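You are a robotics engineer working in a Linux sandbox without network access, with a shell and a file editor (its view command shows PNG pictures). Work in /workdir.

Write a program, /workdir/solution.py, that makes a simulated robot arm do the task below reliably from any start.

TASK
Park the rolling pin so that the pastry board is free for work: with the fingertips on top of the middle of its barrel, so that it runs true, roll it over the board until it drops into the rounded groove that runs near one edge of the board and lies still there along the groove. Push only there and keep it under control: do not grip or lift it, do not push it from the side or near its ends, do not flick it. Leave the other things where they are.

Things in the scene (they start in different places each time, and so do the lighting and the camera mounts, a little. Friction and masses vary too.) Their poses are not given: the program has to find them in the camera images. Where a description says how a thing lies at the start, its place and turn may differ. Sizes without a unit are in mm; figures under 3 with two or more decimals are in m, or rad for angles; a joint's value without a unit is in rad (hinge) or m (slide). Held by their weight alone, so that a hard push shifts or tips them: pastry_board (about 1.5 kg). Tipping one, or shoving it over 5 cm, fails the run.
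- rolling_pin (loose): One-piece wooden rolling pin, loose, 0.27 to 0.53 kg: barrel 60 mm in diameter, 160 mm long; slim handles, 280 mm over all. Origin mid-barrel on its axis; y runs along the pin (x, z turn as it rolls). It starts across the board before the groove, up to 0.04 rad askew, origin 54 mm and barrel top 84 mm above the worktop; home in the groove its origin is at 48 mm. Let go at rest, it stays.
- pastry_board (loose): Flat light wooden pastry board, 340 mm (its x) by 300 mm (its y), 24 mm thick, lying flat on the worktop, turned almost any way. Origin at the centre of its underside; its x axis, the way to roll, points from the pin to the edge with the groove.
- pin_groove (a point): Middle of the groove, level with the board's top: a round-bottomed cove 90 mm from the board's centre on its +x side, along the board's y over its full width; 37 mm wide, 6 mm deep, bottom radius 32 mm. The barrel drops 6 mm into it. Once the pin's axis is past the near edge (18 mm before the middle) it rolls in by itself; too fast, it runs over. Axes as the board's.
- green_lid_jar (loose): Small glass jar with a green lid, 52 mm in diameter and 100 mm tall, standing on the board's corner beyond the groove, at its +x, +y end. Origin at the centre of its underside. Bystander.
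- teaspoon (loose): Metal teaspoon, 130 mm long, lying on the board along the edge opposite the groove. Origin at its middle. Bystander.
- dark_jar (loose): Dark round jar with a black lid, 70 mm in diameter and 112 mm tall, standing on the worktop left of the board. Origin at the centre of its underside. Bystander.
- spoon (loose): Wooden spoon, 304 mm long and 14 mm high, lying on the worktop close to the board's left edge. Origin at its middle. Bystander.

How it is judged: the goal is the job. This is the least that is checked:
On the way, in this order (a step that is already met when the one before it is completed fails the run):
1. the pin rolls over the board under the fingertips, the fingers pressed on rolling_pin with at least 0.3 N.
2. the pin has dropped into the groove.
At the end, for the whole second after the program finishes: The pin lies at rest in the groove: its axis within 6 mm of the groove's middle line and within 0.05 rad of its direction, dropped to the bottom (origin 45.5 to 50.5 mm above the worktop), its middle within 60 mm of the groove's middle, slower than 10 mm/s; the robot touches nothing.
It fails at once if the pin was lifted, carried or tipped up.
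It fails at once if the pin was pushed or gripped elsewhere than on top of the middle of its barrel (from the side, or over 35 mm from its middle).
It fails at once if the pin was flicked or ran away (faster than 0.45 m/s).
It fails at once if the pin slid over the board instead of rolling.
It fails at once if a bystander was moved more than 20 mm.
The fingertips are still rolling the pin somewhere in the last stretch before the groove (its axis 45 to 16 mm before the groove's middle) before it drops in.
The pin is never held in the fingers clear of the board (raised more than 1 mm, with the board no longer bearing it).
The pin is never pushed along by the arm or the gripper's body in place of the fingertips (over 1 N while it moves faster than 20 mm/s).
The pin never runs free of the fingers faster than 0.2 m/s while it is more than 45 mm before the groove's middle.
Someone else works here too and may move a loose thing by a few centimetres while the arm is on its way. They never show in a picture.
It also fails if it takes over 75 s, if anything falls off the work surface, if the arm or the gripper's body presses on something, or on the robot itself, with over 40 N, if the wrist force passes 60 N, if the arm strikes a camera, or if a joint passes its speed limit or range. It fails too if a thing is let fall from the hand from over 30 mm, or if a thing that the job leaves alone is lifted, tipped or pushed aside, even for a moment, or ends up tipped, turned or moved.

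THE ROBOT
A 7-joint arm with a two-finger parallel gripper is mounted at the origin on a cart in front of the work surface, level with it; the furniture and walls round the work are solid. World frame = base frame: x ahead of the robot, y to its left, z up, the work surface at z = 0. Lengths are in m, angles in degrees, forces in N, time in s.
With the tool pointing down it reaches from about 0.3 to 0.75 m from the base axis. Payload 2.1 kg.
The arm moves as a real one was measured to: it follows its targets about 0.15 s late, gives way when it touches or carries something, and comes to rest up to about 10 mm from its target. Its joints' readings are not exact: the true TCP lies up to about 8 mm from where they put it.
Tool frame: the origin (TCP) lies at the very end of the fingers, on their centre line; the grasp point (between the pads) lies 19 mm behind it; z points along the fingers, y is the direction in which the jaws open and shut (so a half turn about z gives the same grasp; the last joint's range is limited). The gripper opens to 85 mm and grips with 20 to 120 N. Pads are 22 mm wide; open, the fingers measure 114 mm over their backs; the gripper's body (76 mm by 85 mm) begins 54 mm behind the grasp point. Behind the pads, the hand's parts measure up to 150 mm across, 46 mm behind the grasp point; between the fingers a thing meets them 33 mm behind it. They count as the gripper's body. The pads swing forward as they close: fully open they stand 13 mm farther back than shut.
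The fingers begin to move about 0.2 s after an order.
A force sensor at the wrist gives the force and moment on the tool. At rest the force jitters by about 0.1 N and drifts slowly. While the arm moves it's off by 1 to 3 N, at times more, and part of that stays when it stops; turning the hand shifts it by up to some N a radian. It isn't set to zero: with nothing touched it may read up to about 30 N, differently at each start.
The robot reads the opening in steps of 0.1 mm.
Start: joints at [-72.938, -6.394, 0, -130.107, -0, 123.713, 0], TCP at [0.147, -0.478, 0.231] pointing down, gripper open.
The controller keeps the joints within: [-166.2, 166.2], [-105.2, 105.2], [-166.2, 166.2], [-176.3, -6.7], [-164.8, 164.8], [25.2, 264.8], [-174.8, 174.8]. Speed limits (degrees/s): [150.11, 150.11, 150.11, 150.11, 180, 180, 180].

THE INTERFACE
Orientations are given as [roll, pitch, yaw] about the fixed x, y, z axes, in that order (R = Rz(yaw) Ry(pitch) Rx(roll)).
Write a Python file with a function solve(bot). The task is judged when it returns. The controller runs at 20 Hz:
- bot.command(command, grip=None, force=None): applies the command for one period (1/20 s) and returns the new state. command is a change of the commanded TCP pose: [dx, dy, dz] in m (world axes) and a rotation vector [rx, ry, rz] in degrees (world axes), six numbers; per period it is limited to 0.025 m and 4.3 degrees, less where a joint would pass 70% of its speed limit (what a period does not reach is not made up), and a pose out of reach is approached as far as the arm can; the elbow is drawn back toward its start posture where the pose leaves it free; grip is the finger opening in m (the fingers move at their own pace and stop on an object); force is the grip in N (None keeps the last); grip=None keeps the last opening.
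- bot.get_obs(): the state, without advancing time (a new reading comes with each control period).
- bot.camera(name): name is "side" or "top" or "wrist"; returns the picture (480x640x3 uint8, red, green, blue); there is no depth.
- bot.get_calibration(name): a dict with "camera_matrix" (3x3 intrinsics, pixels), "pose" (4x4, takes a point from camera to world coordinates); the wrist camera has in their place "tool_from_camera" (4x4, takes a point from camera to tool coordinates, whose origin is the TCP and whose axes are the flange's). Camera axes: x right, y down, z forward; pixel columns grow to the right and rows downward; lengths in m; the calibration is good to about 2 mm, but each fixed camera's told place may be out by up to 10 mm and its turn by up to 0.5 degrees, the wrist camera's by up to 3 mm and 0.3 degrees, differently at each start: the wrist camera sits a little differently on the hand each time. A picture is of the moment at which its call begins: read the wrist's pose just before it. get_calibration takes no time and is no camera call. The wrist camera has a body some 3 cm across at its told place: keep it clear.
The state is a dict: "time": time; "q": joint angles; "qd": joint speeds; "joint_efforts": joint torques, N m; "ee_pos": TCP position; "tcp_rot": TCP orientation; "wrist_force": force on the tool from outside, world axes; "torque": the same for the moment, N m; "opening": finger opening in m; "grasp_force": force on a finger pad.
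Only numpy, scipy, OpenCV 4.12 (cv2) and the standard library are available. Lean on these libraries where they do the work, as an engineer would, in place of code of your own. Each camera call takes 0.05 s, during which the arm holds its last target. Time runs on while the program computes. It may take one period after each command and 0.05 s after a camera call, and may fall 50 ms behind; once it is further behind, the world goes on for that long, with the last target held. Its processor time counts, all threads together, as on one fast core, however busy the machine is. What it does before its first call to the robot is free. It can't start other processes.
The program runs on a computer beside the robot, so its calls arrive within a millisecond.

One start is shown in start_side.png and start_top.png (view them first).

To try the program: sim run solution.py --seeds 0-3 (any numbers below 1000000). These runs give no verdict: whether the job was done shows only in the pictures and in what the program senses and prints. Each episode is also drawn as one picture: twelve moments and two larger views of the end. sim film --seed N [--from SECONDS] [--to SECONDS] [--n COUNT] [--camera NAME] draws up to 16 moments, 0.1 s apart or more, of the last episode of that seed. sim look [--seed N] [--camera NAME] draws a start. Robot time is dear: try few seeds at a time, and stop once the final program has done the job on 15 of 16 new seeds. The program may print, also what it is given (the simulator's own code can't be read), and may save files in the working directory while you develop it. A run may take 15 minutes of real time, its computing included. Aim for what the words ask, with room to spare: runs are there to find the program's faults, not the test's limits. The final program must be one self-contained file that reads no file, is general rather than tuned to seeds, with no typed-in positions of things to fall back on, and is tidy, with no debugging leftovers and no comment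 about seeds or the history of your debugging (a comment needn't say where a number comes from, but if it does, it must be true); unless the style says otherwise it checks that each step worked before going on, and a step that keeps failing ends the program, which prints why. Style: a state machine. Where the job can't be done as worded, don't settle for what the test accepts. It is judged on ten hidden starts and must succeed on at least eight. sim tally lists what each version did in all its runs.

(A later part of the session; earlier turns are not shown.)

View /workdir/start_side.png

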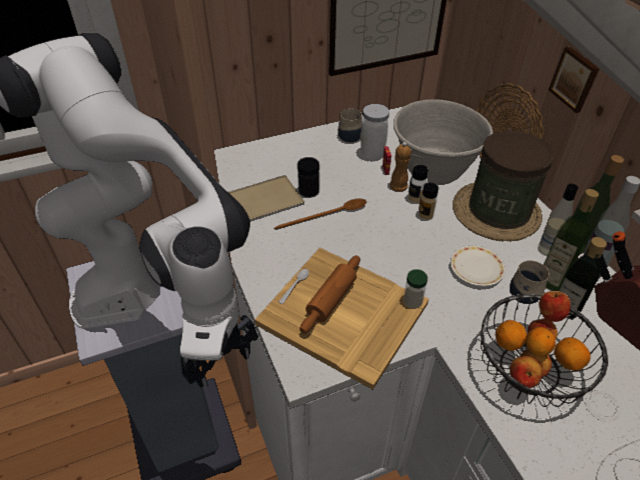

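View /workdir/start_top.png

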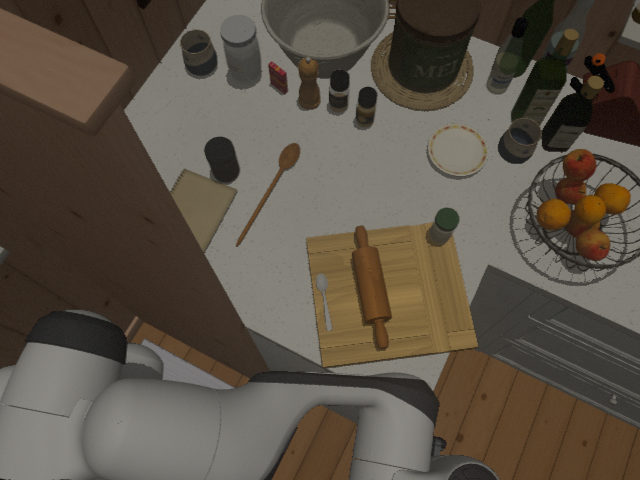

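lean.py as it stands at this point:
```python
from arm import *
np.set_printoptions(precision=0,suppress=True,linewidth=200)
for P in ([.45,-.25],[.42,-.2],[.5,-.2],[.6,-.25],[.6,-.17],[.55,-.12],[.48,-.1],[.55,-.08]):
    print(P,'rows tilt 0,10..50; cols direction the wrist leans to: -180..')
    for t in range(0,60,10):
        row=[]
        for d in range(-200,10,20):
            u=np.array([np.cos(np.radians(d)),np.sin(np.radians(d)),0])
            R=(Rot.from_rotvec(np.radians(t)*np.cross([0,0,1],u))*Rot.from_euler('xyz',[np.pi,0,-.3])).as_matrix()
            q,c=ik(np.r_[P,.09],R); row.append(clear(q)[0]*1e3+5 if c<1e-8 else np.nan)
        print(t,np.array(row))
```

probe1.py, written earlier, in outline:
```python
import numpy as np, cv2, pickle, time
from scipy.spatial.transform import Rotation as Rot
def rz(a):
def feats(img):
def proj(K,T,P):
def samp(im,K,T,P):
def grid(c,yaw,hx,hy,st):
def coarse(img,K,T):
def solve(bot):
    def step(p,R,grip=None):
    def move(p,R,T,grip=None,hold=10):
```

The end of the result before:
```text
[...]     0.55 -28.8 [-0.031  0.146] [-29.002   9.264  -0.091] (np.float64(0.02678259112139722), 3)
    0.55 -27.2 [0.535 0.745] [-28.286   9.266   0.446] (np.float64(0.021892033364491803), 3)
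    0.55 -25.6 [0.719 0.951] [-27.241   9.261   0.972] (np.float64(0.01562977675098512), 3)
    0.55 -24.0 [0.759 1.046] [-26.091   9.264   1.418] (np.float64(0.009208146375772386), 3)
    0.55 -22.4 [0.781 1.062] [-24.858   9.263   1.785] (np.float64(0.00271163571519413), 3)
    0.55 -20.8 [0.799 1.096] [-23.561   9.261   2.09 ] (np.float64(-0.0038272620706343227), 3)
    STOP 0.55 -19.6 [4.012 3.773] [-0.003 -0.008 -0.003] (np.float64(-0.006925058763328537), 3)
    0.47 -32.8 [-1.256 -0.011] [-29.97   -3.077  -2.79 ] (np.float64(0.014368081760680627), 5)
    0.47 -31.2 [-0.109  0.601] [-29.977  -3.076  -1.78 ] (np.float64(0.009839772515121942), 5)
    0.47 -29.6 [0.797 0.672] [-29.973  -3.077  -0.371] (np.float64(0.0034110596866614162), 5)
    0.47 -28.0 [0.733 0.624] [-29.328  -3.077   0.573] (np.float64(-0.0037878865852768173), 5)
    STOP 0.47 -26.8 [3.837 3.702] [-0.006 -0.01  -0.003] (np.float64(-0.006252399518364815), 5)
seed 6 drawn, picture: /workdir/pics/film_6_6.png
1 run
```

```bash
cd /workdir; cat > arm2.py <<'E'
import numpy as np
from scipy.spatial.transform import Rotation as Rot
A=[0,0,0,.0825,-.0825,0,.088];Dd=[.333,0,.316,0,.384,0,0];AL=np.radians([0,-90,90,90,-90,90,90])
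def fk(q):
    T=np.eye(4);o=[]
    for i in range(7):
        c,s,C,S=np.cos(q[:,i]),np.sin(q[:,i]),np.cos(AL[i]),np.sin(AL[i]);z=0*c
        T=T@np.array([[c,-s,z,z+A[i]],[s*C,c*C,z-S,z-Dd[i]*S],[s*S,c*S,z+C,z+Dd[i]*C],[z,z,z,z+1]]).transpose(2,0,1);o.append(T)
    return o
SP=[(2,[.0825,.06,0],.058),(2,[0,0,-.06],.06),(3,[0,0,0],.06),(3,[-.0825,.095,0],.058),(4,[0,0,-.22],.057)]+[(4,[0,.045+.03*t,-.18*(1-t)],.048+.006*t) for t in np.linspace(0,1,7)]+[(5,[0,0,0],.06),(5,[.088,0,0],.07)]
def clear(q):
    F=fk(q);o=[]
    for l,c,r in SP:
        p=F[l]@np.r_[c,1]; dx=np.maximum(abs(p[:,0]-.256)-.015,0);dy=np.maximum(-.04-p[:,1],0); o.append(np.hypot(dx,dy)-r)
    return np.min(o,0)
def ik(p,z,q3=0):
    n=len(p);q=np.tile([0,.3,q3,-2,0,2.3,0],(n,1));w=p-.281*z;q[:,0]=np.arctan2(w[:,1],w[:,0])-q3
    J=[0,1,3,4,5]
    for it in range(25):
        F=fk(q);zz=F[6][:,:3,2];t=F[6][:,:3,3]+.281*zz
        e=np.c_[p-t,.3*(z-zz)]
        M=np.stack([np.c_[np.cross(F[j][:,:3,2],t-F[j][:,:3,3]),.3*np.cross(F[j][:,:3,2],zz)] for j in J],2)
        d=np.linalg.solve(M.transpose(0,2,1)@M+1e-4*np.eye(5),(M.transpose(0,2,1)@e[...,None]))[...,0]
        q[:,J]+=d/np.maximum(1,abs(d).max(1,keepdims=True)/.4)
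    return q,np.linalg.norm(e,axis=1)<1e-3
E
cat > lean.py <<'E'
from arm2 import *
np.set_printoptions(precision=0,suppress=True,linewidth=200)
t,d=[a.ravel() for a in np.meshgrid(np.radians(np.arange(0,76,3)),np.radians(np.arange(-200,20,6)))]
z=-np.c_[np.sin(t)*np.cos(d),np.sin(t)*np.sin(d),np.cos(t)]
xs=np.arange(.38,.69,.03)
for m in (.003,.012):
  print(m,'      ','        '.join('%.2f'%x for x in xs))
  for y in np.arange(-.08,-.37,-.03):
    s='%.2f '%y
    for x in xs:
        q,ok=ik(np.tile([x,y,.087],(len(z),1)),z);Q=np.degrees(q);c=clear(q);ok&=(c>m)&(abs(Q[:,4])<150)&(Q[:,5]>35)&(Q[:,5]<250)&(Q[:,3]<-20)
        i=np.argmin(np.where(ok,t-c,9)); s+=' %2d/%4d/%3d'%(round(np.degrees(t[i])),round(np.degrees(d[i])),Q[i,4]) if ok[i] else '     --     '
    print(s)
print('upright, by q3')
for q3 in (10,20,30,45):
    X,Y=np.meshgrid(xs,np.arange(-.08,-.37,-.06));p=np.c_[X.ravel(),Y.ravel(),X.ravel()*0+.087]
    print(q3);print(clear(ik(p,np.tile([0,0,-1.],(len(p),1)),np.radians(q3))[0]).reshape(X.shape)*1e3)
E
python lean.py
```

```text
0.003        0.38        0.41        0.44        0.47        0.50        0.53        0.56        0.59        0.62        0.65        0.68
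-0.08  30/ -80/ 29 30/ -98/ 39 30/ -74/ 27 30/ -80/ 30 30/ -92/ 35 36/-110/ 50 48/-134/ 82 63/ -62/ 37 60/ -68/ 39 57/ -74/ 41 57/ -80/ 45
-0.11  24/ -68/ 19 24/ -92/ 30 24/ -74/ 22 24/ -74/ 22 24/ -92/ 29 27/-110/ 39 36/-128/ 60 57/ -62/ 32 54/ -68/ 34 51/ -74/ 36 51/ -80/ 40
-0.14  18/ -80/ 19 18/ -80/ 19 18/ -86/ 21 18/ -74/ 17 18/ -86/ 21 18/-104/ 26 24/-128/ 40 51/ -56/ 26 48/ -62/ 28 45/ -68/ 30 42/ -74/ 31
-0.17  12/ -80/ 14 12/ -68/ 11  9/ -92/ 13 12/ -74/ 12  9/ -74/ 10  9/-104/ 13 18/-140/ 31 45/ -50/ 19 42/ -62/ 24 39/ -68/ 25 36/ -74/ 26
-0.20   6/ -80/  7  6/ -74/  6  3/ -62/  2  3/ -74/  3  0/-200/  0  3/-152/  3 12/-170/ 14 39/ -44/ 12 36/ -56/ 17 33/ -62/ 19 33/ -74/ 24
-0.23   0/-200/  0  0/-200/  0  0/-200/  0  0/-200/  0  0/-200/  0  6/-200/  0 15/-200/  1 36/ -44/ 10 30/ -44/  9 27/ -56/ 13 24/ -68/ 16
-0.26   0/-200/  0  0/-200/  0  0/-200/  0  0/-200/  0  0/-200/  0  9/-200/  2 33/ -74/ 20 30/ -62/ 15 27/ -38/  5 24/ -56/ 11 18/ -56/  9
-0.29   0/-200/  0  0/-200/  0  0/-200/  0  0/-200/  0  3/-200/  0 12/-200/  4 27/ -74/ 17 27/ -68/ 15 24/ -50/  8 18/ -38/  3 15/ -50/  6
-0.32   0/-200/  0  0/-200/  0  0/-200/  0  0/-200/  0  6/-200/  2 21/ -74/ 13 21/ -74/ 13 21/ -74/ 13 18/ -62/  9 15/ -50/  5 12/ -50/  4
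-0.35   0/-200/  0  0/-200/  0  0/-200/  0  0/-200/  0 12/-200/  7 15/ -80/ 11 15/ -74/ 10 15/ -74/ 10 12/ -68/  7  9/ -56/  4  6/ -50/  2
0.012        0.38        0.41        0.44        0.47        0.50        0.53        0.56        0.59        0.62        0.65        0.68
-0.08  33/ -92/ 37 33/-104/ 45 33/ -74/ 28 36/ -98/ 43 36/-104/ 46 48/-128/ 76 72/ -68/ 42 69/ -68/ 43 66/ -74/ 45 66/ -80/ 49 66/ -86/ 53
-0.11  27/ -80/ 26 27/ -98/ 35 27/ -74/ 24 27/ -86/ 29 30/-104/ 40 36/-122/ 56 63/ -56/ 32 60/ -62/ 35 57/ -68/ 37 60/ -80/ 45 60/ -86/ 48
-0.14  21/ -80/ 21 21/ -92/ 26 21/ -74/ 19 21/ -80/ 21 21/ -98/ 27 27/-122/ 44 54/-158/111 54/ -62/ 30 51/ -68/ 32 51/ -74/ 36 48/ -80/ 37
-0.17  15/ -80/ 16 15/ -86/ 18 15/ -80/ 16 15/ -74/ 14 15/ -98/ 20 21/-128/ 35 51/ -50/ 20 48/ -56/ 24 48/ -68/ 30 45/ -74/ 31 42/ -80/ 32
-0.20   9/ -80/ 10  9/ -74/  9  6/ -98/  9  6/ -74/  6  6/ -92/  8 12/-140/ 20 48/ -50/ 18 42/ -50/ 17 42/ -68/ 25 39/ -74/ 27 36/ -80/ 28
-0.23   3/ -80/  3  3/ -74/  3  0/-200/  0  0/-200/  0  0/-200/  0  9/-200/  1 42/ -68/ 22 39/ -56/ 17 36/ -62/ 19 30/ -62/ 17 33/ -80/ 25
-0.26   0/-200/  0  0/-200/  0  0/-200/  0  0/-200/  0  3/-200/  0 15/-200/  5 36/ -74/ 21 33/ -50/ 11 30/ -56/ 13 27/ -68/ 16 24/ -74/ 17
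-0.29   0/-200/  0  0/-200/  0  0/-200/  0  0/-200/  0  9/-200/  3 30/ -74/ 18 30/ -74/ 18 30/ -62/ 14 27/ -56/ 11 21/ -56/  9 18/ -68/ 11
-0.32   0/-200/  0  0/-200/  0  0/-200/  0  3/-200/  1 15/-200/ 10 24/ -74/ 14 24/ -74/ 14 24/ -68/ 13 21/ -56/  8 18/ -56/  7 12/ -50/  4
-0.35   0/-200/  0  0/-200/  0  0/-200/  0  6/-200/  3 21/ -86/ 16 21/ -74/ 12 18/ -74/ 11 18/ -74/ 11 15/ -62/  7 12/ -56/  5  9/ -50/  3
upright, by q3
10
[[-51. -49. -52. -49. -50. -46. -34. -15. -30. -48. -58.]
 [-50. -49. -43. -21. -18. -13.  -6. -18. -36. -54. -58.]
 [-14.  -9.  -2.  10.  15.   7. -10. -27. -44. -58. -58.]
 [ 31.  36.  42.  28.  13.  -3. -18. -32. -39. -37. -35.]
 [ 56.  43.  31.  18.   7.  -3. -11. -15. -14. -11. -10.]]
20
[[-51. -49. -52. -45. -42. -33. -22.  -9. -27. -46. -58.]
 [-50. -49. -43. -21.  -8.   0.   4. -14. -32. -50. -58.]
 [-15.  -8.   1.  15.  27.  13.  -3. -19. -32. -38. -36.]
 [ 32.  39.  47.  34.  21.   8.  -3. -11. -15. -14. -13.]
 [ 61.  51.  41.  32.  23.  16.  11.   9.   8.  10.  10.]]
30
[[-50. -49. -52. -40. -32. -19.  -7.  -6. -25. -43. -56.]
 [-50. -49. -42. -20.   2.  15.   8.  -9. -23. -33. -34.]
 [-17.  -6.   4.  19.  34.  20.   8.  -3. -10. -12. -12.]
 [ 34.  43.  52.  42.  33.  24.  18.  13.  11.  10.  10.]
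 [ 67.  60.  53.  48.  43.  39.  36.  34.  33.  33.  30.]]
45
[[-50. -49. -51. -34. -15.   7.  18.   4.  -5. -10. -12.]
 [-49. -48. -38. -16.   7.  30.  25.  18.  14.  11.   9.]
 [-20.  -4.  12.  29.  47.  43.  39.  36.  34.  32.  29.]
 [ 37.  50.  64.  63.  61.  60.  59.  58.  56.  53.  48.]
 [ 80.  80.  80.  81.  82.  82.  81.  79.  76.  71.  63.]]
```

```bash
cd /workdir; cat > feas.py <<'E'
from arm2 import *
import pickle
from probe1 import rz
np.set_printoptions(precision=3,suppress=True,linewidth=200)
D=pickle.load(open('d/p0.pkl','rb'));c=D['top'][0]
for u,v,z in((570,215,.1),(497,205,.12),(570,155,.2),(447,140,0)):
    d=c['pose'][:3,:3]@np.linalg.solve(c['camera_matrix'],[u,v,1]);o=c['pose'][:3,3];print(o+d*(z-o[2])/d[2])
t,d=[a.ravel() for a in np.meshgrid(np.radians(np.arange(24,63,2)),np.radians(np.arange(-140,-49,5)))]
R=(Rot.from_euler('ZY',np.c_[d,t])*Rot.from_euler('x',np.pi)).as_matrix()
HS=np.array([[0,y,-.07,.022] for y in(-.045,.045)]+[[0,y,-.10,.025] for y in(-.045,.045)]+[[0,0,-z,.047] for z in(.105,.13,.16)]+[[0,0,-.21,.07],[0,0,-.27,.07]])
for s,(c,a,p) in enumerate(pickle.load(open('d/boards.pkl','rb'))):
    if s==22: continue
    c=c+[.005,-.014,0];p=p+[.005,-.014,0];u,v=rz(a)[:,0],rz(a)[:,1];px=(p-c)@u;jar=c+.135*u+.115*v
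    W=[];J=[];B=[]
    for x in np.linspace(px-.015,.105,6):
        P=np.r_[(p+(x-px)*u)[:2],.084]-R@[.011,0,0]
        q,ok=ik(P,R[:,:,2]);W.append(np.where(ok&(np.degrees(q[:,3])<-25)&(np.degrees(q[:,5])>35),clear(q),-1))
        S=P[:,None]+HS[:,:3]@R.transpose(0,2,1)
        J.append((np.hypot(np.maximum(np.linalg.norm(S[...,:2]-jar[:2],axis=-1)-.026,0),np.maximum(S[...,2]-.124,0))-HS[:,3]).min(1))
    W=np.array(W);J=np.array(J);M=np.minimum(W,J-.005)
    i=np.argmax(np.minimum(M.min(0),.015)-t*.015)
    j=np.argmax(np.minimum(M,.015)-t*.015,1)
    print(s,c[:2],round(np.degrees(a)),'one: tilt %d dir %d wall %.0f jar %.0f q4 %d'%(np.degrees(t[i]),np.degrees(d[i]),W[:,i].min()*1e3,J[:,i].min()*1e3,np.degrees(q[i,3])),' each',np.degrees(t[j]).astype(int),(M[range(6),j]*1e3).astype(int))
E
python feas.py
```

```text
[ 0.775 -0.578  0.1  ]
[ 0.719 -0.425  0.12 ]
[ 0.849 -0.514  0.2  ]
[ 0.891 -0.267  0.   ]
0 [ 0.525 -0.27 ] 108 one: tilt 56 dir -95 wall 15 jar 22 q4 -108  each [34 24 24 24 24 24] [14 11 20 29 18 14]
1 [ 0.517 -0.222] 24 one: tilt 48 dir -75 wall 16 jar 127 q4 -55  each [24 24 46 48 46 44] [32 21 15 15 15 15]
2 [ 0.501 -0.262] 129 one: tilt 38 dir -125 wall 13 jar 18 q4 -140  each [32 38 24 24 24 24] [15 15 24 39 29 24]
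3 [ 0.517 -0.246] 276 one: tilt 59 dir -95 wall 16 jar 33 q4 -42  each [24 24 24 36 29 24] [16 19 10 15 15 15]
4 [ 0.541 -0.254] 126 one: tilt 58 dir -90 wall 15 jar 23 q4 -103  each [34 40 44 24 24 24] [15 15 15 17 16 15]
5 [ 0.493 -0.206] 186 one: tilt 48 dir -70 wall 6 jar 11 q4 -108  each [48 24 24 24 24 24] [16  8 19 23 33 36]
6 [ 0.565 -0.174] 261 one: tilt 58 dir -100 wall 18 jar 23 q4 -76  each [52 50 46 42 38 36] [15 15 15 15 14 16]
7 [ 0.477 -0.254] 168 one: tilt 36 dir -90 wall 11 jar 17 q4 -124  each [34 38 24 24 24 24] [14 15 25 43 34 26]
8 [ 0.565 -0.262] 336 one: tilt 40 dir -100 wall 16 jar 98 q4 -46  each [38 34 32 28 24 24] [15 15 15 15 15 16]
9 [ 0.533 -0.262] 333 one: tilt 44 dir -90 wall 16 jar 66 q4 -34  each [44 40 38 34 29 26] [15 15 15 15 15 15]
10 [ 0.541 -0.278] 147 one: tilt 48 dir -105 wall 15 jar 21 q4 -117  each [32 36 40 24 24 24] [15 15 15 13 29 24]
11 [ 0.541 -0.214] 111 one: tilt 38 dir -140 wall -0 jar 8 q4 -144  each [32 38 24 24 24 26] [15 15  9 16 15 12]
12 [ 0.509 -0.23 ] 156 one: tilt 48 dir -100 wall 10 jar 15 q4 -125  each [40 44 24 24 24 24] [15 15 19 22 19 20]
13 [ 0.549 -0.23 ] 180 one: tilt 38 dir -85 wall 5 jar 11 q4 -109  each [34 36 40 42 24 24] [18 16 15 15 25 24]
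14 [ 0.493 -0.222] 357 one: tilt 50 dir -100 wall 16 jar 113 q4 -84  each [24 24 24 46 44 42] [28 28 14 14 15 16]
15 [ 0.581 -0.19 ] 114 one: tilt 62 dir -85 wall -14 jar 58 q4 -91  each [40 46 52 58 62 54] [14 15 15 15 10  5]
16 [ 0.565 -0.198] 207 one: tilt 50 dir -55 wall 9 jar 11 q4 -78  each [52 52 24 24 24 24] [16 15 10 20 30 38]
17 [ 0.533 -0.278] 213 one: tilt 38 dir -55 wall 13 jar 19 q4 -79  each [40 38 36 34 24 24] [16 14 15 15 16 27]
18 [ 0.557 -0.182] 126 one: tilt 44 dir -140 wall -4 jar 8 q4 -144  each [52 32 32 32 36 36] [15 11 14 15 17 15]
19 [ 0.501 -0.182] 120 one: tilt 48 dir -130 wall 6 jar 12 q4 -148  each [44 24 24 24 28 34] [15 19 15 15 16 15]
20 [ 0.469 -0.254] 258 one: tilt 24 dir -140 wall 20 jar 63 q4 -125  each [24 24 24 24 24 24] [20 38 36 31 29 31]
21 [ 0.525 -0.246] 129 one: tilt 56 dir -75 wall 13 jar 22 q4 -98  each [34 40 24 24 24 24] [15 15 18 30 18 15]
23 [ 0.525 -0.246] 135 one: tilt 56 dir -75 wall 15 jar 19 q4 -98  each [36 40 24 24 24 24] [15 14 20 28 19 15]
24 [ 0.541 -0.214] 252 one: tilt 62 dir -115 wall 16 jar 16 q4 -88  each [52 48 44 38 34 28] [15 15 16 15 16 15]
25 [ 0.493 -0.294] 213 one: tilt 42 dir -50 wall 17 jar 18 q4 -80  each [42 40 36 24 24 24] [15 16 15 19 31 32]
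26 [ 0.509 -0.27 ] 315 one: tilt 40 dir -85 wall 15 jar 52 q4 -41  each [24 36 34 29 26 24] [11 14 16 16 15 17]
27 [ 0.565 -0.214] 198 one: tilt 42 dir -55 wall 9 jar 10 q4 -83  each [44 44 44 24 24 24] [15 16 16 12 20 18]
28 [ 0.589 -0.206] 111 one: tilt 62 dir -100 wall -10 jar 28 q4 -104  each [28 34 42 50 58 48] [15 15 16 15 14  8]
29 [ 0.541 -0.206] 180 one: tilt 54 dir -75 wall 12 jar 15 q4 -101  each [46 48 54 24 24 24] [14 15 15 19 18 19]
30 [ 0.541 -0.206] 279 one: tilt 56 dir -100 wall 18 jar 24 q4 -62  each [52 46 42 38 34 29] [15 14 15 15 17 14]
31 [ 0.533 -0.286] 243 one: tilt 40 dir -85 wall 15 jar 31 q4 -74  each [40 36 32 28 24 24] [15 15 15 15 15 23]
32 [ 0.533 -0.222] 198 one: tilt 40 dir -59 wall 7 jar 10 q4 -92  each [44 42 42 24 24 24] [15 15 15 20 28 16]
33 [ 0.549 -0.206] 177 one: tilt 50 dir -70 wall 6 jar 11 q4 -98  each [46 48 24 24 24 24] [15 14 11 18 18 22]
34 [ 0.533 -0.182] 294 one: tilt 62 dir -90 wall 11 jar 28 q4 -26  each [40 32 52 46 42 36] [15 10 15 15 16 16]
35 [ 0.525 -0.262] 303 one: tilt 40 dir -85 wall 15 jar 41 q4 -34  each [40 36 32 28 24 24] [15 15 15 15 15 15]
36 [ 0.501 -0.254] 222 one: tilt 24 dir -140 wall 8 jar 28 q4 -130  each [42 24 24 24 24 24] [14 13 18 23 28 23]
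37 [ 0.525 -0.238] 312 one: tilt 54 dir -130 wall 15 jar 110 q4 -95  each [24 24 42 38 32 26] [15 19 15 16 15 15]
38 [ 0.509 -0.262] 291 one: tilt 38 dir -85 wall 15 jar 45 q4 -60  each [38 34 29 28 24 24] [15 15 14 15 15 16]
39 [ 0.509 -0.214] 192 one: tilt 42 dir -65 wall 4 jar 10 q4 -102  each [46 24 24 24 24 24] [15 11 24 37 36 20]
```

```bash
cd /workdir; cat > solution.py <<'E'
"""Roll a rolling pin into the groove of a pastry board with the fingertips.

A finger on top of a rolling pin moves twice as fast as the pin and soon runs
off it, so the pin is rolled in short strokes: look, touch down just behind the
top, roll until just ahead of the top, lift.  The last stroke lowers it into
the groove.

A partition wall beside the board is in the way of the arm when the hand is
upright.  The hand therefore leans, by as much as each stroke needs, with the
fingers shut and the lower edge of their tips level: that edge does the rolling.

Lengths are in m, angles in rad, forces in N.  The pose of a thing is
[x, y, z, yaw]; a lean is [tilt from upright, bearing of the wrist from the tips].
"""
from collections import Counter, deque

import cv2
import numpy as np
from scipy import ndimage
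from scipy.optimize import least_squares
from scipy.spatial.transform import Rotation

# The things
BOARD_HALF = np.array([0.170, 0.150])
BOARD_TOP = 0.024
GROOVE_X, GROOVE_HALF, GROOVE_DEPTH = 0.090, 0.0185, 0.006
PIN_RADIUS, BARREL_HALF = 0.030, 0.080
JAR_RADIUS, JAR_HEIGHT = 0.026, 0.100

# The fixed partition: a slab between these x that runs left from its free end
WALL_X, WALL_END_Y = (0.241, 0.271), -0.040

# The robot
PERIOD, LAG_STEPS = 0.05, 3
DH_A = (0, 0, 0, 0.0825, -0.0825, 0, 0.088)
DH_D = (0.333, 0, 0.316, 0, 0.384, 0, 0)
DH_ALPHA = np.radians([0, -90, 90, 90, -90, 90, 90])
TOOL_LENGTH = 0.281
REACH = 0.80
TIP_EDGE = np.array([0.011, 0.0, 0.0])      # middle of the rolling edge, tool frame
TIP_EDGE_HALF = 0.006
ARM_SPHERES = [                             # link index, centre, radius
    (2, (0.0825, 0.06, 0), 0.058), (2, (0, 0, -0.06), 0.060),
    (3, (0, 0, 0), 0.060), (3, (-0.0825, 0.095, 0), 0.058), (4, (0, 0, -0.22), 0.057),
    *[(4, (0, 0.045 + 0.03 * s, 0.18 * (s - 1)), 0.048 + 0.006 * s) for s in np.linspace(0, 1, 7)],
    (5, (0, 0, 0), 0.060), (5, (0.088, 0, 0), 0.070)]
HAND_SPHERES = np.array(                    # centre in the tool frame, radius
    [(0, y, -back, 0.024) for y in (-0.045, 0.045) for back in (0.07, 0.10)]
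    + [(0, 0, -back, 0.047) for back in (0.105, 0.13, 0.16)]
    + [(0, 0, -back, 0.070) for back in (0.21, 0.27)])
HAND_OUTLINE = np.array([                   # what the shut hand hides, tool frame
    (-0.015, 0.012, 0.002), (-0.015, 0.020, -0.018), (-0.020, 0.085, -0.065),
    (-0.020, 0.085, -0.100), (-0.020, -0.085, -0.100), (-0.020, -0.085, -0.065),
    (-0.015, -0.020, -0.018), (-0.015, -0.012, 0.002)])

# Planning
TILTS = np.radians(np.arange(0, 58, 3))
BEARINGS = np.radians(np.arange(-152, -49, 6))
LEANS = np.stack(np.meshgrid(TILTS, BEARINGS, indexing="ij"), -1)
LEAST_TILT = np.radians(20)                 # keeps the contact on the tips' edge
WANTED_CLEARANCE = 0.020
SURVEY_RANGE = 0.44

# Rolling
CONTACT_ANGLE = np.radians(19)              # how far from the pin's top a stroke may reach
HOVER = 0.014
TOUCH_SPEED, ROLL_SPEED = 0.016, 0.030
TOUCH_FORCE, PRESS_FORCE, FORCE_LIMIT = 2.5, 7.0, 25.0
STAGING = 0.024                             # the last stroke starts this far before the groove
MAX_TRIES, TIME_LIMIT = 4, 71.0

UP = np.array([0.0, 0.0, 1.0])


class Failure(Exception):
    """The job cannot go on."""


def axes(yaw):
    """Rows: the x, y and z axes of a frame turned by yaw."""
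    return Rotation.from_euler("z", yaw).as_matrix().T


def to_world(pose, points):
    return pose[:3] + np.asarray(points) @ axes(pose[3])


def to_local(pose, points):
    return (points - pose[:3]) @ axes(pose[3]).T


def lean_rotation(lean):
    """Tool orientation for one lean or a list of them; the jaw axis stays level."""
    return Rotation.from_euler("ZY", np.flip(lean, -1)) * Rotation.from_euler("x", np.pi)


def ease(steps):
    """Smooth progress from 0 (left out) to 1."""
    return (1 - np.cos(np.linspace(0, np.pi, max(int(steps), 2) + 1)[1:])) / 2


# --------------------------------------------------------------------- vision

class View:
    """A picture as two colour ratios that shadows hardly change.

    `red` tells the pin from the board, `yellow` the board from the worktop.
    """

    def __init__(self, picture, matrix, pose):
        self.matrix, self.pose = matrix, pose
        log = np.log(cv2.GaussianBlur(picture.astype(np.float32), (0, 0), 0.8) + 3)
        self.red = log[..., 0] - log[..., 1]
        self.yellow = log[..., 1] - log[..., 2]
        self.clear = np.ones(picture.shape[:2], np.float32)

    def project(self, points):
        rays = (points - self.pose[:3, 3]) @ self.pose[:3, :3] @ self.matrix.T
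        return rays[..., :2] / rays[..., 2:]

    def hide(self, outline):
        cv2.fillPoly(self.clear, [self.project(outline).astype(np.int32)], 0)

    def sample(self, channel, points):
        """Values at a 2-D array of world points, and whether each is in sight."""
        pixels = self.project(points).astype(np.float32)
        values = cv2.remap(channel, pixels, None, cv2.INTER_LINEAR, borderMode=cv2.BORDER_REPLICATE)
        return values, cv2.remap(self.clear, pixels, None, cv2.INTER_NEAREST) > 0


def level_grid(half_x, half_y, step):
    nx, ny = round(half_x / step), round(half_y / step)
    x, y = np.meshgrid(np.arange(-nx, nx + 1) * step, np.arange(-ny, ny + 1) * step)
    return np.stack([x, y, np.zeros_like(x)], -1)


def best_match(values, inside, outside):
    """Index and height of the greatest contrast between two masks slid over values."""
    kernel = inside / inside.sum() - outside / outside.sum()
    contrast = cv2.filter2D(values, -1, kernel.astype(np.float32), borderType=cv2.BORDER_REPLICATE)
    index = np.unravel_index(contrast.argmax(), contrast.shape)
    return index, contrast[index]


def find_jar(view, near):
    """Centre of the green lid within a few cm of a point at its height, or None."""
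    points = near + level_grid(0.09, 0.09, 0.003)
    red, seen = view.sample(view.red, points)
    radius = np.linalg.norm(level_grid(0.036, 0.036, 0.003), axis=-1)
    green = np.clip(-red, 0, 0.3) * seen
    index, contrast = best_match(green, radius < JAR_RADIUS, radius > JAR_RADIUS)
    return points[index] if contrast > 0.1 else None


def find_board(view):
    """Rough pose of the board and the jar's lid anywhere within reach, or None."""
    step, band = 0.008, 0.03
    points = level_grid(REACH / 2 + 0.1, REACH, step) + [REACH / 2 + 0.1, 0, BOARD_TOP]
    yellow = np.clip(view.sample(view.yellow, points)[0], 0, 0.7)
    yellow[np.linalg.norm(points, axis=-1) > REACH + 0.1] = 0.35
    window, found = level_grid(0.27, 0.27, step), []
    for yaw in np.radians(np.arange(0, 180, 3)):
        beyond = (np.abs(window @ axes(yaw)[:2].T) - BOARD_HALF).max(-1)
        index, contrast = best_match(yellow, (beyond < 0) & (beyond > -band), (beyond > 0) & (beyond < band))
        found.append((contrast, np.r_[points[index], yaw]))
    contrast, board = max(found, key=lambda item: item[0])
    if contrast < 0.15:
        return None
    for half_turn in (0, np.pi):            # the jar marks the end with the groove
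        turned = board + [0, 0, 0, half_turn]
        jar = find_jar(view, to_world(turned, [*(BOARD_HALF - JAR_RADIUS), JAR_HEIGHT]))
        if jar is not None:
            return turned, jar
    return None


def find_pin(view, board):
    """Rough pose of the pin anywhere on the board, or None."""
    points = to_world(board, level_grid(0.2, 0.18, 0.003) + PIN_RADIUS * UP)
    red, seen = view.sample(view.red, points)
    plain = np.median(red[20:-20, 20:-20])
    red = np.where(seen, np.maximum(red, plain), plain).astype(np.float32)
    window = np.abs(level_grid(0.048, 0.099, 0.003))
    barrel = (window[..., 0] < PIN_RADIUS) & (window[..., 1] < BARREL_HALF)
    index, contrast = best_match(red, barrel, ~barrel)
    return np.r_[points[index], board[3]] if contrast > 0.06 else None


def board_outline(eye):
    """Points and outward normals of the board's silhouette seen from eye, in its frame."""
    points, normals = [], []
    for axis in (0, 1):
        for sign in (-1, 1):
            normal = sign * np.eye(3)[axis]
            for along in np.linspace(-0.92, 0.92, 30) * BOARD_HALF[1 - axis]:
                if axis == 1 and abs(along - GROOVE_X) < GROOVE_HALF + 0.004:
                    continue
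                side_in_sight = eye @ normal > BOARD_HALF[axis]
                points.append(normal * BOARD_HALF[axis] + along * np.eye(3)[1 - axis]
                              - side_in_sight * BOARD_TOP * UP)
                normals.append(normal)
    return np.array(points), np.array(normals)


def pin_outline(eye):
    """Points and outward normals of the barrel's silhouette seen from eye, in its frame."""
    def radial(angle):
        return np.array([np.sin(angle), 0, np.cos(angle)])

    facing = np.arctan2(eye[0], eye[2])
    grazing = np.arccos(PIN_RADIUS / np.hypot(eye[0], eye[2]))
    along = np.array([0.0, 1.0, 0.0])
    points, normals = [], []
    for sign in (-1, 1):
        normal = radial(facing + sign * grazing)
        for y in np.linspace(-0.9, 0.9, 30) * BARREL_HALF:
            points.append(PIN_RADIUS * normal + y * along)
            normals.append(normal)
        end_in_sight = sign * eye[1] > BARREL_HALF
        for angle in np.radians([-60, -54, -48, -42, 42, 48, 54, 60]):
            points.append(PIN_RADIUS * radial(facing + angle + end_in_sight * np.pi) + sign * BARREL_HALF * along)
            normals.append(sign * along)
    return np.array(points), np.array(normals)


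def find_edges(view, channel, points, normals, reach):
    """Pixels at which the channel drops most across an outline, and which were found."""
    shifts = np.linspace(-reach, reach, 61)
    profile, seen = view.sample(channel, points[:, None] + shifts[:, None] * normals[:, None])
    width = 0.0012 / (shifts[1] - shifts[0])
    drop = -ndimage.gaussian_filter1d(profile, width, axis=1, order=1, mode="nearest") * width * np.sqrt(2 * np.pi)
    seen = seen.all(axis=1)
    edges = points + shifts[drop.argmax(axis=1), None] * normals
    return view.project(edges), seen, seen & (drop.max(axis=1) > 0.08)


def fit_outline(view, channel, outline, guess, spread, reaches):
    """Pose near a guess that lays an outline on the picture's edges.

    Returns the pose, the number of outline points in sight and the share of them that fit.
    """
    pose = guess
    for reach in reaches:
        local, normals = outline(to_local(pose, view.pose[:3, 3]))
        points, normals = to_world(pose, local), normals @ axes(pose[3])
        edges, seen, found = find_edges(view, channel, points, normals, reach)
        across = view.project(points + 0.001 * normals) - view.project(points)
        across /= np.linalg.norm(across, axis=1, keepdims=True)

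        def misses(trial):
            return ((view.project(to_world(trial, local)) - edges) * across).sum(axis=1)[found]

        pose = least_squares(lambda trial: np.r_[misses(trial), (trial - guess) / spread], pose,
                             loss="cauchy", f_scale=reach / 0.004, x_scale=spread, ftol=1e-3).x
    return pose, seen.sum(), (np.abs(misses(pose)) < 2.5).sum() / max(seen.sum(), 1)


def fit_board(view, guess, spread, reaches):
    return fit_outline(view, np.minimum(view.yellow, 0.55), board_outline, guess, np.array(spread), reaches)


def fit_pin(view, guess, reaches):
    """Pose of the pin near a guess, or None."""
    pose, seen, share = fit_outline(view, view.red, pin_outline, guess, np.array([0.02, 0.02, 0.003, 0.1]), reaches)
    return pose if seen >= 16 and share > 0.65 else None


# ------------------------------------------------------------------- planning

def link_frames(joints):
    """Frames of the seven links for each row of joint angles."""
    frame, frames = np.eye(4), []
    for angle, a, d, alpha in zip(joints.T, DH_A, DH_D, DH_ALPHA):
        cos, sin = np.cos(alpha), np.sin(alpha)
        turn = np.tile(np.eye(4), (len(angle), 1, 1))
        turn[:, 0, 0] = turn[:, 1, 1] = np.cos(angle)
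        turn[:, 1, 0] = np.sin(angle)
        turn[:, 0, 1] = -turn[:, 1, 0]
        frame = frame @ np.array([[1, 0, 0, a], [0, cos, -sin, -d * sin], [0, sin, cos, d * cos], [0, 0, 0, 1]]) @ turn
        frames.append(frame)
    return frames


def arm_posture(tcp, tool_z):
    """Joint angles with joint 3 at zero, where the controller draws it, and which are usable.

    The wrist's offset from the tool axis depends on the forearm's direction, hence the loop.
    """
    upper, fore = np.hypot(DH_D[2], DH_A[3]), np.hypot(DH_D[4], DH_A[4])
    upper_skew, fore_skew = np.arctan2(DH_A[3], DH_D[2]), np.arctan2(DH_A[3], DH_D[4])
    flange = tcp - TOOL_LENGTH * tool_z
    forearm = flange * [1, 1, 0]
    for _ in range(6):
        hinge = np.cross(tool_z, forearm)
        hinge /= -np.linalg.norm(hinge, axis=1, keepdims=True)
        wrist = flange - DH_A[6] * np.cross(tool_z, hinge) - DH_D[0] * UP
        span = np.linalg.norm(wrist, axis=1)
        at_shoulder = np.arccos(np.clip((upper**2 + span**2 - fore**2) / (2 * upper * span), -1, 1))
        at_elbow = np.arccos(np.clip((upper**2 + fore**2 - span**2) / (2 * upper * fore), -1, 1))
        q1 = np.arctan2(wrist[:, 1], wrist[:, 0])
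        q2 = np.arccos(wrist[:, 2] / span) - at_shoulder - upper_skew
        q4 = at_elbow - np.pi - upper_skew - fore_skew
        forearm = np.c_[np.sin(q2 - q4) * np.cos(q1), np.sin(q2 - q4) * np.sin(q1), np.cos(q2 - q4)]
    right = np.c_[np.sin(q1), -np.cos(q1), np.zeros_like(q1)]
    q5 = np.arctan2((np.cross(right, hinge) * forearm).sum(axis=1), (right * hinge).sum(axis=1))
    q6 = np.pi - np.arccos((forearm * tool_z).sum(axis=1))
    usable = (q4 < np.radians(-42)) & (q6 > np.radians(35)) & (q6 < np.radians(160))
    return np.c_[q1, q2, np.zeros_like(q1), q4, q5, q6, np.zeros_like(q1)], usable


def wall_clearance(joints):
    frames, gaps = link_frames(joints), []
    for link, centre, radius in ARM_SPHERES:
        x, y = (frames[link][:, :2] @ np.r_[centre, 1]).T
        gaps.append(np.hypot(x - np.clip(x, *WALL_X), np.maximum(WALL_END_Y - y, 0)) - radius)
    return np.min(gaps, axis=0)


def clearance(tips, jar):
    """For each lean, the least gap to the wall and the jar with the tips' edge at a point."""
    tool = lean_rotation(LEANS.reshape(-1, 2)).as_matrix()
    tcp = tips - tool @ TIP_EDGE
    joints, usable = arm_posture(tcp, tool[:, :, 2])
    hand = tcp[:, None] + HAND_SPHERES[:, :3] @ tool.transpose(0, 2, 1) - jar
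    beside = np.maximum(np.linalg.norm(hand[..., :2], axis=-1) - JAR_RADIUS, 0)
    to_jar = (np.hypot(beside, np.maximum(hand[..., 2], 0)) - HAND_SPHERES[:, 3]).min(axis=1)
    return np.where(usable, np.minimum(wall_clearance(joints), to_jar - 0.005), -0.05).reshape(LEANS.shape[:2])


def crowding(gap):
    return (np.maximum(WANTED_CLEARANCE - gap, 0) / 0.005) ** 3


def plan_route(start, lean, goal, goal_cost, jar):
    """Cheapest leans along the straight line between two points, by dynamic programming.

    Returns rows of [x, y, z, tilt, bearing] and the least clearance on the way.
    """
    points = np.linspace(start, goal, 22)
    gaps = [clearance(point, jar) for point in points]
    turn_cost = 0.25 * np.hypot(*np.mgrid[-1:2, -1:2])
    to_go = [goal_cost + crowding(gaps[-1])]
    for gap in gaps[-2:0:-1]:
        ahead = ndimage.grey_erosion(to_go[0], structure=-turn_cost, mode="nearest")
        to_go.insert(0, ahead + 0.15 * crowding(gap))
    row, column = np.abs(TILTS - lean[0]).argmin(), np.abs(BEARINGS - lean[1]).argmin()
    leans, least = [lean], np.inf
    for cost, gap in zip(to_go, gaps[1:]):
        choices = np.pad(cost, 1, constant_values=np.inf)[row:row + 3, column:column + 3] + turn_cost
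        down, right = np.unravel_index(choices.argmin(), choices.shape)
        row, column = row + down - 1, column + right - 1
        leans.append(LEANS[row, column])
        least = min(least, gap[row, column])
    smooth = ndimage.gaussian_filter1d(np.array(leans), 1.0, axis=0, mode="nearest")
    smooth[[0, -1]] = leans[0], leans[-1]
    return np.c_[points, smooth], least


def survey_goal(board, jar, camera_in_tool):
    """Point and cost per lean from which the wrist camera has the whole board in sight."""
    sight = camera_in_tool[:3, :3] @ Rotation.from_euler("x", np.radians(10)).apply(UP)
    aim = camera_in_tool[:3, 3] + SURVEY_RANGE * sight - TIP_EDGE
    tips = board[:3] - lean_rotation(LEANS.reshape(-1, 2)).apply(aim)
    cost = (crowding(clearance(tips, jar) - 0.01) + 5 * np.abs(LEANS[..., 0] - LEAST_TILT)
            + np.abs(LEANS[..., 1] + np.pi / 2))
    offset = LEANS - LEANS.reshape(-1, 2)[cost.argmin()]
    return tips[cost.argmin()], 1e3 * (offset**2).sum(axis=-1)


def stroke_cost(pin, jar):
    """Cost per lean of a full stroke from where the pin lies."""
    gap = np.min([clearance(to_world(pin, [x, 0, PIN_RADIUS]), jar) for x in (-0.013, 0.013, 0.039)], axis=0)
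    return 3 * crowding(gap) + 4 * LEANS[..., 0] + 1e4 * (LEANS[..., 0] < LEAST_TILT), gap


class Stroke:
    """Rolling geometry of one stroke.

    `phase` is the length of barrel rolled off against the tips since its top
    was under the middle of their edge; it grows as fast as the pin travels.
    """

    def __init__(self, pin, to_groove, lean):
        self.pin, self.to_groove = pin, to_groove
        self.flat = TIP_EDGE_HALF * abs(np.sin(lean[1] - pin[3]))
        self.most = self.flat + PIN_RADIUS * CONTACT_ANGLE
        staging = max(STAGING, 2 * self.most - 0.003)
        self.last = to_groove < staging + 0.005
        if self.last:
            self.length = to_groove - 0.002
        else:
            count = np.ceil((to_groove - staging - 0.002) / (2 * self.most))
            self.length = (to_groove - staging) / count
        self.first_phase = -min(self.length / 2, self.most)

    def tips(self, phase, travel=0.0):
        """Where the tips' edge is at a phase, once the pin has rolled `travel`."""
        on_flat = np.clip(phase, -self.flat, self.flat)
        angle = (phase - on_flat) / PIN_RADIUS
        past_edge = np.clip(travel + GROOVE_HALF - self.to_groove, 0, GROOVE_HALF)
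        sunk = GROOVE_DEPTH * (past_edge / GROOVE_HALF) ** 2
        return to_world(self.pin, [travel + on_flat + PIN_RADIUS * np.sin(angle), 0, PIN_RADIUS * np.cos(angle) - sunk])

    def phase_at(self, tips):
        ahead = to_local(self.pin, tips)[0]
        on_flat = np.clip(ahead, -self.flat, self.flat)
        return on_flat + PIN_RADIUS * np.arcsin(np.clip((ahead - on_flat) / PIN_RADIUS, -1, 1))


# ------------------------------------------------------------------------ arm

class Arm:
    """Steers the tips' edge; an integral trim takes out the arm's standing error."""

    def __init__(self, bot):
        self.bot, self.state = bot, bot.get_obs()
        calibration = bot.get_calibration("wrist")
        self.matrix = calibration["camera_matrix"]
        self.camera_in_tool = np.array(calibration["tool_from_camera"])
        self.lean = np.array([0.0, np.radians(self.state["tcp_rot"][2])])
        self.commanded = np.array(self.state["ee_pos"]), self.rotation
        self.goals = deque([self.tips] * LAG_STEPS, LAG_STEPS)
        self.trim, self.force_zero = np.zeros(3), np.zeros(3)

    @property
    def rotation(self):
        return Rotation.from_euler("xyz", self.state["tcp_rot"], degrees=True)

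    @property
    def tips(self):
        return self.state["ee_pos"] + self.rotation.apply(TIP_EDGE)

    @property
    def force(self):
        return self.state["wrist_force"] - self.force_zero

    def step(self, goal, gain=0.15):
        """One period toward a goal, with a trim gain for all axes or for each."""
        self.trim = np.clip(self.trim + gain * (self.goals[0] - self.tips), -0.02, 0.02)
        self.goals.append(goal)
        rotation = lean_rotation(self.lean)
        tcp = goal + self.trim - rotation.apply(TIP_EDGE)
        turn = (rotation * self.commanded[1].inv()).as_rotvec(degrees=True)
        self.state = self.bot.command(np.r_[tcp - self.commanded[0], turn], grip=0.0, force=20)
        self.commanded = tcp, rotation
        if wall_clearance(np.radians([self.state["q"]]))[0] < -0.006:
            raise Failure("the arm has come up against the partition")

    def follow(self, route):
        """Move along rows of [x, y, z, tilt, bearing]."""
        moves = np.diff(route, axis=0)
        seconds = np.hypot(np.linalg.norm(moves[:, :3], axis=1) / 0.18, np.linalg.norm(moves[:, 3:], axis=1) / 0.55)
        clock = np.r_[0, np.cumsum(seconds + 1e-6)]
        gain = 0.1 if clock[-1] < 0.5 else 0.02
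        for progress in ease((clock[-1] + 0.45) / PERIOD):
            row = np.array([np.interp(progress * clock[-1], clock, column) for column in route.T])
            self.lean = row[3:]
            self.step(row[:3], gain)

    def settle(self, tolerance, most_steps=16):
        for count in range(most_steps):
            self.step(self.goals[-1])
            if count >= LAG_STEPS and np.linalg.norm(self.goals[-1] - self.tips) < tolerance:
                break

    def look(self):
        self.state = self.bot.get_obs()
        tool = np.eye(4)
        tool[:3, :3], tool[:3, 3] = self.rotation.as_matrix(), self.state["ee_pos"]
        view = View(self.bot.camera("wrist"), self.matrix, tool @ self.camera_in_tool)
        view.hide(tool[:3, 3] + self.rotation.apply(HAND_OUTLINE))
        return view


# -------------------------------------------------------------- state machine

class Job:
    """Each state is a method that returns the next state, or None when the job is done."""

    def __init__(self, bot):
        self.bot, self.arm = bot, Arm(bot)
        self.board = self.pin = self.jar = self.stroke = None
        self.free_trim = 0.0
        self.tries = Counter()

    def run(self):
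        state = self.find
        while state:
            if self.bot.get_obs()["time"] > TIME_LIMIT:
                raise Failure("out of time")
            state = state()

    def retry(self, state, reason):
        self.tries[reason] += 1
        if self.tries[reason] >= MAX_TRIES:
            raise Failure(f"{reason} ({MAX_TRIES} tries)")
        print(f"{reason}: trying again")
        return state

    def to_groove(self):
        return GROOVE_X - to_local(self.board, self.pin[:3])[0]

    def travel(self, goal, goal_cost):
        route, least = plan_route(self.arm.goals[-1], self.arm.lean, goal, goal_cost, self.jar)
        if least < -0.003:
            raise Failure("there is no way to the pin past the partition and the jar")
        self.arm.follow(route)

    def find(self):
        """Find the board and its groove end with a fixed camera."""
        for name in ("top", "side"):
            calibration = self.bot.get_calibration(name)
            found = find_board(View(self.bot.camera(name), calibration["camera_matrix"], calibration["pose"]))
            if found:
                self.board, self.jar = found
                return self.survey
        return self.retry(self.find, "the fixed cameras do not show the board with its jar")

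    def survey(self):
        """Measure the board, the jar and the pin with the wrist camera from above."""
        self.travel(*survey_goal(self.board, self.jar, self.arm.camera_in_tool))
        self.arm.settle(0.01)
        view = self.arm.look()
        board, seen, share = fit_board(view, self.board, (0.05, 0.05, 0.005, 0.2), (0.05, 0.03, 0.015, 0.006))
        if seen < 40 or share < 0.6:
            return self.retry(self.find, "the wrist camera does not show the board")
        carried = to_world(board, to_local(self.board, self.jar))
        jar = find_jar(view, carried)
        self.board, self.jar = board, carried if jar is None else jar
        rough = find_pin(view, board)
        self.pin = None if rough is None else fit_pin(view, rough, (0.02, 0.01, 0.005))
        if self.pin is None:
            return self.retry(self.survey, "the wrist camera does not show the pin")
        return self.hover if self.to_groove() > GROOVE_HALF - 0.005 else self.confirm

    def hover(self):
        """Bring the tips over the pin, leaning as the coming stroke needs."""
        cost, _ = stroke_cost(self.pin, self.jar)
        start = Stroke(self.pin, self.to_groove(), self.arm.lean)
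        goal = start.tips(start.first_phase)
        goal[2] = self.pin[2] + PIN_RADIUS + HOVER
        self.travel(goal, cost)
        self.arm.settle(0.003)
        return self.aim

    def aim(self):
        """Measure the pin from close by and lay out the stroke."""
        view = self.arm.look()
        pin = fit_pin(view, self.pin, (0.014, 0.008, 0.004))
        board, seen, share = fit_board(view, self.board, (0.003, 0.003, 0.002, 0.01), (0.01, 0.005))
        if pin is None or np.linalg.norm((pin - self.pin)[:2]) > 0.014 or (seen > 20 and share < 0.5):
            return self.retry(self.survey, "the pin or the board is not where it was")
        self.pin, self.board = pin, board
        if self.to_groove() < GROOVE_HALF - 0.005:
            return self.survey
        self.stroke = Stroke(self.pin, self.to_groove(), self.arm.lean)
        return self.touch

    def touch(self):
        """Lower the tips until they press on the barrel."""
        arm = self.arm
        start, contact = arm.goals[-1], self.stroke.tips(self.stroke.first_phase)
        arm.force_zero = np.array(arm.state["wrist_force"])
        for progress in ease(8):
            arm.step(start + progress * (contact + 0.008 * UP - start))
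        arm.settle(0.0015, 8)
        arm.force_zero = np.array(arm.state["wrist_force"])
        while arm.force[2] < TOUCH_FORCE:
            if arm.tips[2] < contact[2] - 0.006 or arm.goals[-1][2] < contact[2] - 0.015:
                self.raise_tips()
                return self.retry(self.survey, "the tips did not meet the pin")
            self.free_trim = arm.trim[2]
            arm.step(arm.goals[-1] - TOUCH_SPEED * PERIOD * UP)
        if abs(self.stroke.phase_at(arm.tips)) > self.stroke.most + 0.004:
            self.raise_tips()
            return self.retry(self.hover, "the tips came down too far from the pin's top")
        return self.roll

    def roll(self):
        """Roll the pin one stroke, holding the downward force steady."""
        arm, stroke = self.arm, self.stroke
        phase = stroke.phase_at(arm.tips)
        length = min(stroke.length, stroke.most - phase)
        offset = (arm.goals[-1] - stroke.tips(phase))[2] * UP
        progress = np.r_[np.zeros(3), ease((2 * length / ROLL_SPEED + 0.2) / PERIOD), np.ones(LAG_STEPS + 1)]
        for travel in length * progress:
            if np.linalg.norm(arm.force) > FORCE_LIMIT:
                self.raise_tips()
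                return self.retry(self.survey, "the pin resists")
            offset = offset + np.clip(0.00010 * (arm.force[2] - PRESS_FORCE), -0.001, 0.001) * UP
            arm.step(stroke.tips(phase + travel, travel) + offset, gain=np.array([0.15, 0.15, 0]))
        self.pin = np.r_[to_world(stroke.pin, [length, 0, 0]), stroke.pin[3]]
        return self.lift

    def raise_tips(self):
        arm = self.arm
        start = arm.goals[-1]
        end = np.r_[start[:2], self.pin[2] + PIN_RADIUS + HOVER]
        for progress in ease(12):
            arm.step(start + progress * (end - start), gain=np.array([0.1, 0.1, 0]))
        arm.settle(0.006)

    def lift(self):
        """Let go of the pin straight upward."""
        self.raise_tips()
        if self.arm.force[2] > PRESS_FORCE - 2:
            raise Failure("the hand still touches something after lifting")
        return self.survey if self.stroke.last else self.hover

    def confirm(self):
        """Check that the pin lies still along the groove."""
        for _ in range(8):
            self.arm.step(self.arm.goals[-1], gain=0)
        pin = fit_pin(self.arm.look(), self.pin, (0.01, 0.005))
        if pin is None or np.linalg.norm((pin - self.pin)[:2]) > 0.002:
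            return self.retry(self.survey, "the pin does not lie still")
        off, askew = self.to_groove(), self.pin[3] - self.board[3]
        if abs(off) > 0.005 or abs(askew) > 0.04:
            return self.retry(self.survey, "the pin does not lie along the groove's middle")
        print(f"pin parked, {1000 * off:.1f} mm and {askew:.3f} rad off the groove's middle line")
        return None


def solve(bot):
    try:
        Job(bot).run()
    except Failure as failure:
        print(f"stopped: {failure}")
E
cat > harness.py <<'E'

import pickle as _pk
_solve=solve
def solve(bot):
    np.set_printoptions(precision=4,suppress=True,linewidth=200)
    LOG={'steps':[],'pics':[],'states':[],'wc':bot.get_calibration('wrist')}; cur=['']; J=[]
    cam=bot.camera
    class B:
        get_obs=staticmethod(bot.get_obs); get_calibration=staticmethod(bot.get_calibration)
        def camera(s,n):
            o=bot.get_obs(); im=cam(n); j=J[0]
            LOG['pics'].append(dict(name=n,obs=o,im=im,cal=bot.get_calibration(n),state=cur[0],board=j.board,pin=j.pin,jar=j.jar,cit=j.arm.camera_in_tool.copy())); return im
        def command(s,*a,**k):
            o=bot.command(*a,**k); j=J[0]
            LOG['steps'].append((cur[0],o,j.arm.goals[-1],j.arm.trim.copy(),j.arm.force_zero,j.arm.lean)); return o
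    def wrap(n):
        f=getattr(Job,n)
        def g(self):
            if not J: J.append(self)
            cur[0]=n; r=f(self)
            LOG['states'].append((n,bot.get_obs()['time'],self.board,self.pin,self.jar,self.arm.lean,None if self.stroke is None else dict(self.stroke.__dict__)))
            return r
        setattr(Job,n,g)
    for n in 'find survey hover aim touch roll lift confirm'.split():
        wrap(n)
    try: _solve(B())
    finally:
        _pk.dump(LOG,open('d/run_%08d.pkl'%(abs(LOG['wc']['camera_matrix'][0,2])*1e5),'wb'))
        print('log run_%08d'%(abs(LOG['wc']['camera_matrix'][0,2])*1e5))
E
cat > t1.py <<'E'
import pickle,time
from solution import *
import arm2
np.set_printoptions(precision=3,suppress=True,linewidth=200)
R=lean_rotation(LEANS.reshape(-1,2)).as_matrix()
for P in ([.45,-.12,.09],[.6,-.2,.09],[.42,-.3,.09],[.5,-.35,.3]):
    p=np.tile(P,(len(R),1));q,ok=arm_posture(p,R[:,:,2]);F=link_frames(q)[6]
    print(ok.mean(),np.abs(F[:,:3,3]+.281*F[:,:3,2]-p)[ok].max(),np.abs(F[:,:3,2]-R[:,:,2])[ok].max(),np.degrees(q[ok]).min(0),np.degrees(q[ok]).max(0))
cal=pickle.load(open('d/p0.pkl','rb'))['top'][0]
for s in range(40):
    v=View(cv2.imread(f'lk/top_{s}.png')[...,::-1],cal['camera_matrix'],cal['pose']);t=time.time();r=find_board(v)
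    print(s,r and (r[0],to_local(r[0],r[1])),round(time.time()-t,2))
E
python t1.py
```

```text
0.9916666666666667 0.47734537192424653 1.8123979823976728 [ -40.162   -1.017    0.    -155.013 -180.      77.32     0.   ] [-14.931  43.493   0.    -87.896 180.    159.61    0.   ]
0.9333333333333333 0.533330148658501 1.77123329987866 [ -37.772   20.466    0.    -125.512 -180.      71.771    0.   ] [-18.435  66.467   0.    -47.165 180.    152.677   0.   ]
1.0 0.5085834301273068 1.6747222920860727 [ -58.495    7.677    0.    -139.035 -180.      60.005    0.   ] [-35.538  61.336   0.    -54.998 180.    149.209   0.   ]
0.85 0.5841465396763417 1.9537610445885227 [ -56.33     2.372    0.    -120.365 -180.      55.964    0.   ] [-34.992  51.554   0.    -43.246 180.    121.526   0.   ]
0 (array([ 0.484, -0.28 ,  0.024,  1.833]), array([0.133, 0.118, 0.1  ])) 0.62
1 (array([ 0.508, -0.216,  0.024,  0.419]), array([0.142, 0.119, 0.1  ])) 0.64
2 (array([ 0.492, -0.264,  0.024,  2.251]), array([0.134, 0.117, 0.1  ])) 0.61
3 (array([ 0.5  , -0.24 ,  0.024,  4.765]), array([0.14 , 0.109, 0.1  ])) 0.61
4 (array([ 0.5  , -0.24 ,  0.024,  2.251]), array([0.141, 0.111, 0.1  ])) 0.68
5 (array([ 0.468, -0.2  ,  0.024,  3.299]), array([0.134, 0.117, 0.1  ])) 0.62
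6 (array([ 0.556, -0.16 ,  0.024,  4.555]), array([0.146, 0.112, 0.1  ])) 0.62
7 (array([ 0.476, -0.232,  0.024,  2.985]), array([0.139, 0.12 , 0.1  ])) 0.61
8 (array([ 0.54 , -0.248,  0.024,  5.969]), array([0.136, 0.109, 0.1  ])) 0.63
9 (array([ 0.5  , -0.272,  0.024,  5.76 ]), array([0.133, 0.114, 0.1  ])) 0.59
10 (array([ 0.524, -0.248,  0.024,  2.618]), array([0.135, 0.115, 0.1  ])) 0.61
11 (array([ 0.492, -0.216,  0.024,  1.937]), array([0.135, 0.108, 0.1  ])) 0.71
12 (array([ 0.484, -0.216,  0.024,  2.67 ]), array([0.135, 0.116, 0.1  ])) 0.62
13 (array([ 0.54 , -0.232,  0.024,  3.089]), array([0.141, 0.124, 0.1  ])) 0.6
14 (array([ 0.452, -0.224,  0.024,  0.   ]), array([0.141, 0.118, 0.1  ])) 0.63
15 (array([ 0.548, -0.2  ,  0.024,  1.99 ]), array([0.132, 0.113, 0.1  ])) 0.63
16 (array([ 0.548, -0.2  ,  0.024,  3.56 ]), array([0.139, 0.12 , 0.1  ])) 0.7
17 (array([ 0.524, -0.28 ,  0.024,  3.718]), array([0.143, 0.107, 0.1  ])) 0.58
18 (array([ 0.54 , -0.192,  0.024,  2.199]), array([0.14 , 0.108, 0.1  ])) 0.61
19 (array([ 0.476, -0.176,  0.024,  2.094]), array([0.134, 0.113, 0.1  ])) 0.58
20 None 0.67
21 (array([ 0.492, -0.224,  0.024,  2.199]), array([0.134, 0.12 , 0.1  ])) 0.67
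22 None 0.61
23 (array([ 0.508, -0.216,  0.024,  2.409]), array([0.133, 0.11 , 0.1  ])) 0.6
24 (array([ 0.524, -0.224,  0.024,  4.346]), array([0.137, 0.118, 0.1  ])) 0.59
25 (array([ 0.484, -0.272,  0.024,  3.718]), array([0.133, 0.113, 0.1  ])) 0.63
26 (array([ 0.484, -0.256,  0.024,  5.445]), array([0.13 , 0.113, 0.1  ])) 0.6
27 (array([ 0.548, -0.192,  0.024,  3.456]), array([0.132, 0.115, 0.1  ])) 0.66
28 (array([ 0.564, -0.184,  0.024,  1.99 ]), array([0.139, 0.12 , 0.1  ])) 0.66
29 (array([ 0.5  , -0.208,  0.024,  3.142]), array([0.138, 0.112, 0.1  ])) 0.61
30 (array([ 0.524, -0.208,  0.024,  4.869]), array([0.144, 0.103, 0.1  ])) 0.73
31 (array([ 0.524, -0.264,  0.024,  4.294]), array([0.138, 0.115, 0.1  ])) 0.62
32 (array([ 0.508, -0.208,  0.024,  3.508]), array([0.138, 0.107, 0.1  ])) 0.7
33 (array([ 0.492, -0.224,  0.024,  3.037]), array([0.124, 0.116, 0.1  ])) 0.63
34 (array([ 0.524, -0.176,  0.024,  5.131]), array([0.143, 0.121, 0.1  ])) 0.65
35 (array([ 0.5  , -0.248,  0.024,  5.288]), array([0.142, 0.115, 0.1  ])) 0.71
36 (array([ 0.468, -0.264,  0.024,  3.875]), array([0.134, 0.109, 0.1  ])) 0.68
37 (array([ 0.492, -0.24 ,  0.024,  5.445]), array([0.136, 0.107, 0.1  ])) 0.65
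38 (array([ 0.468, -0.272,  0.024,  5.027]), array([0.131, 0.122, 0.1  ])) 0.61
39 (array([ 0.492, -0.224,  0.024,  3.299]), array([0.137, 0.119, 0.1  ])) 0.62
```

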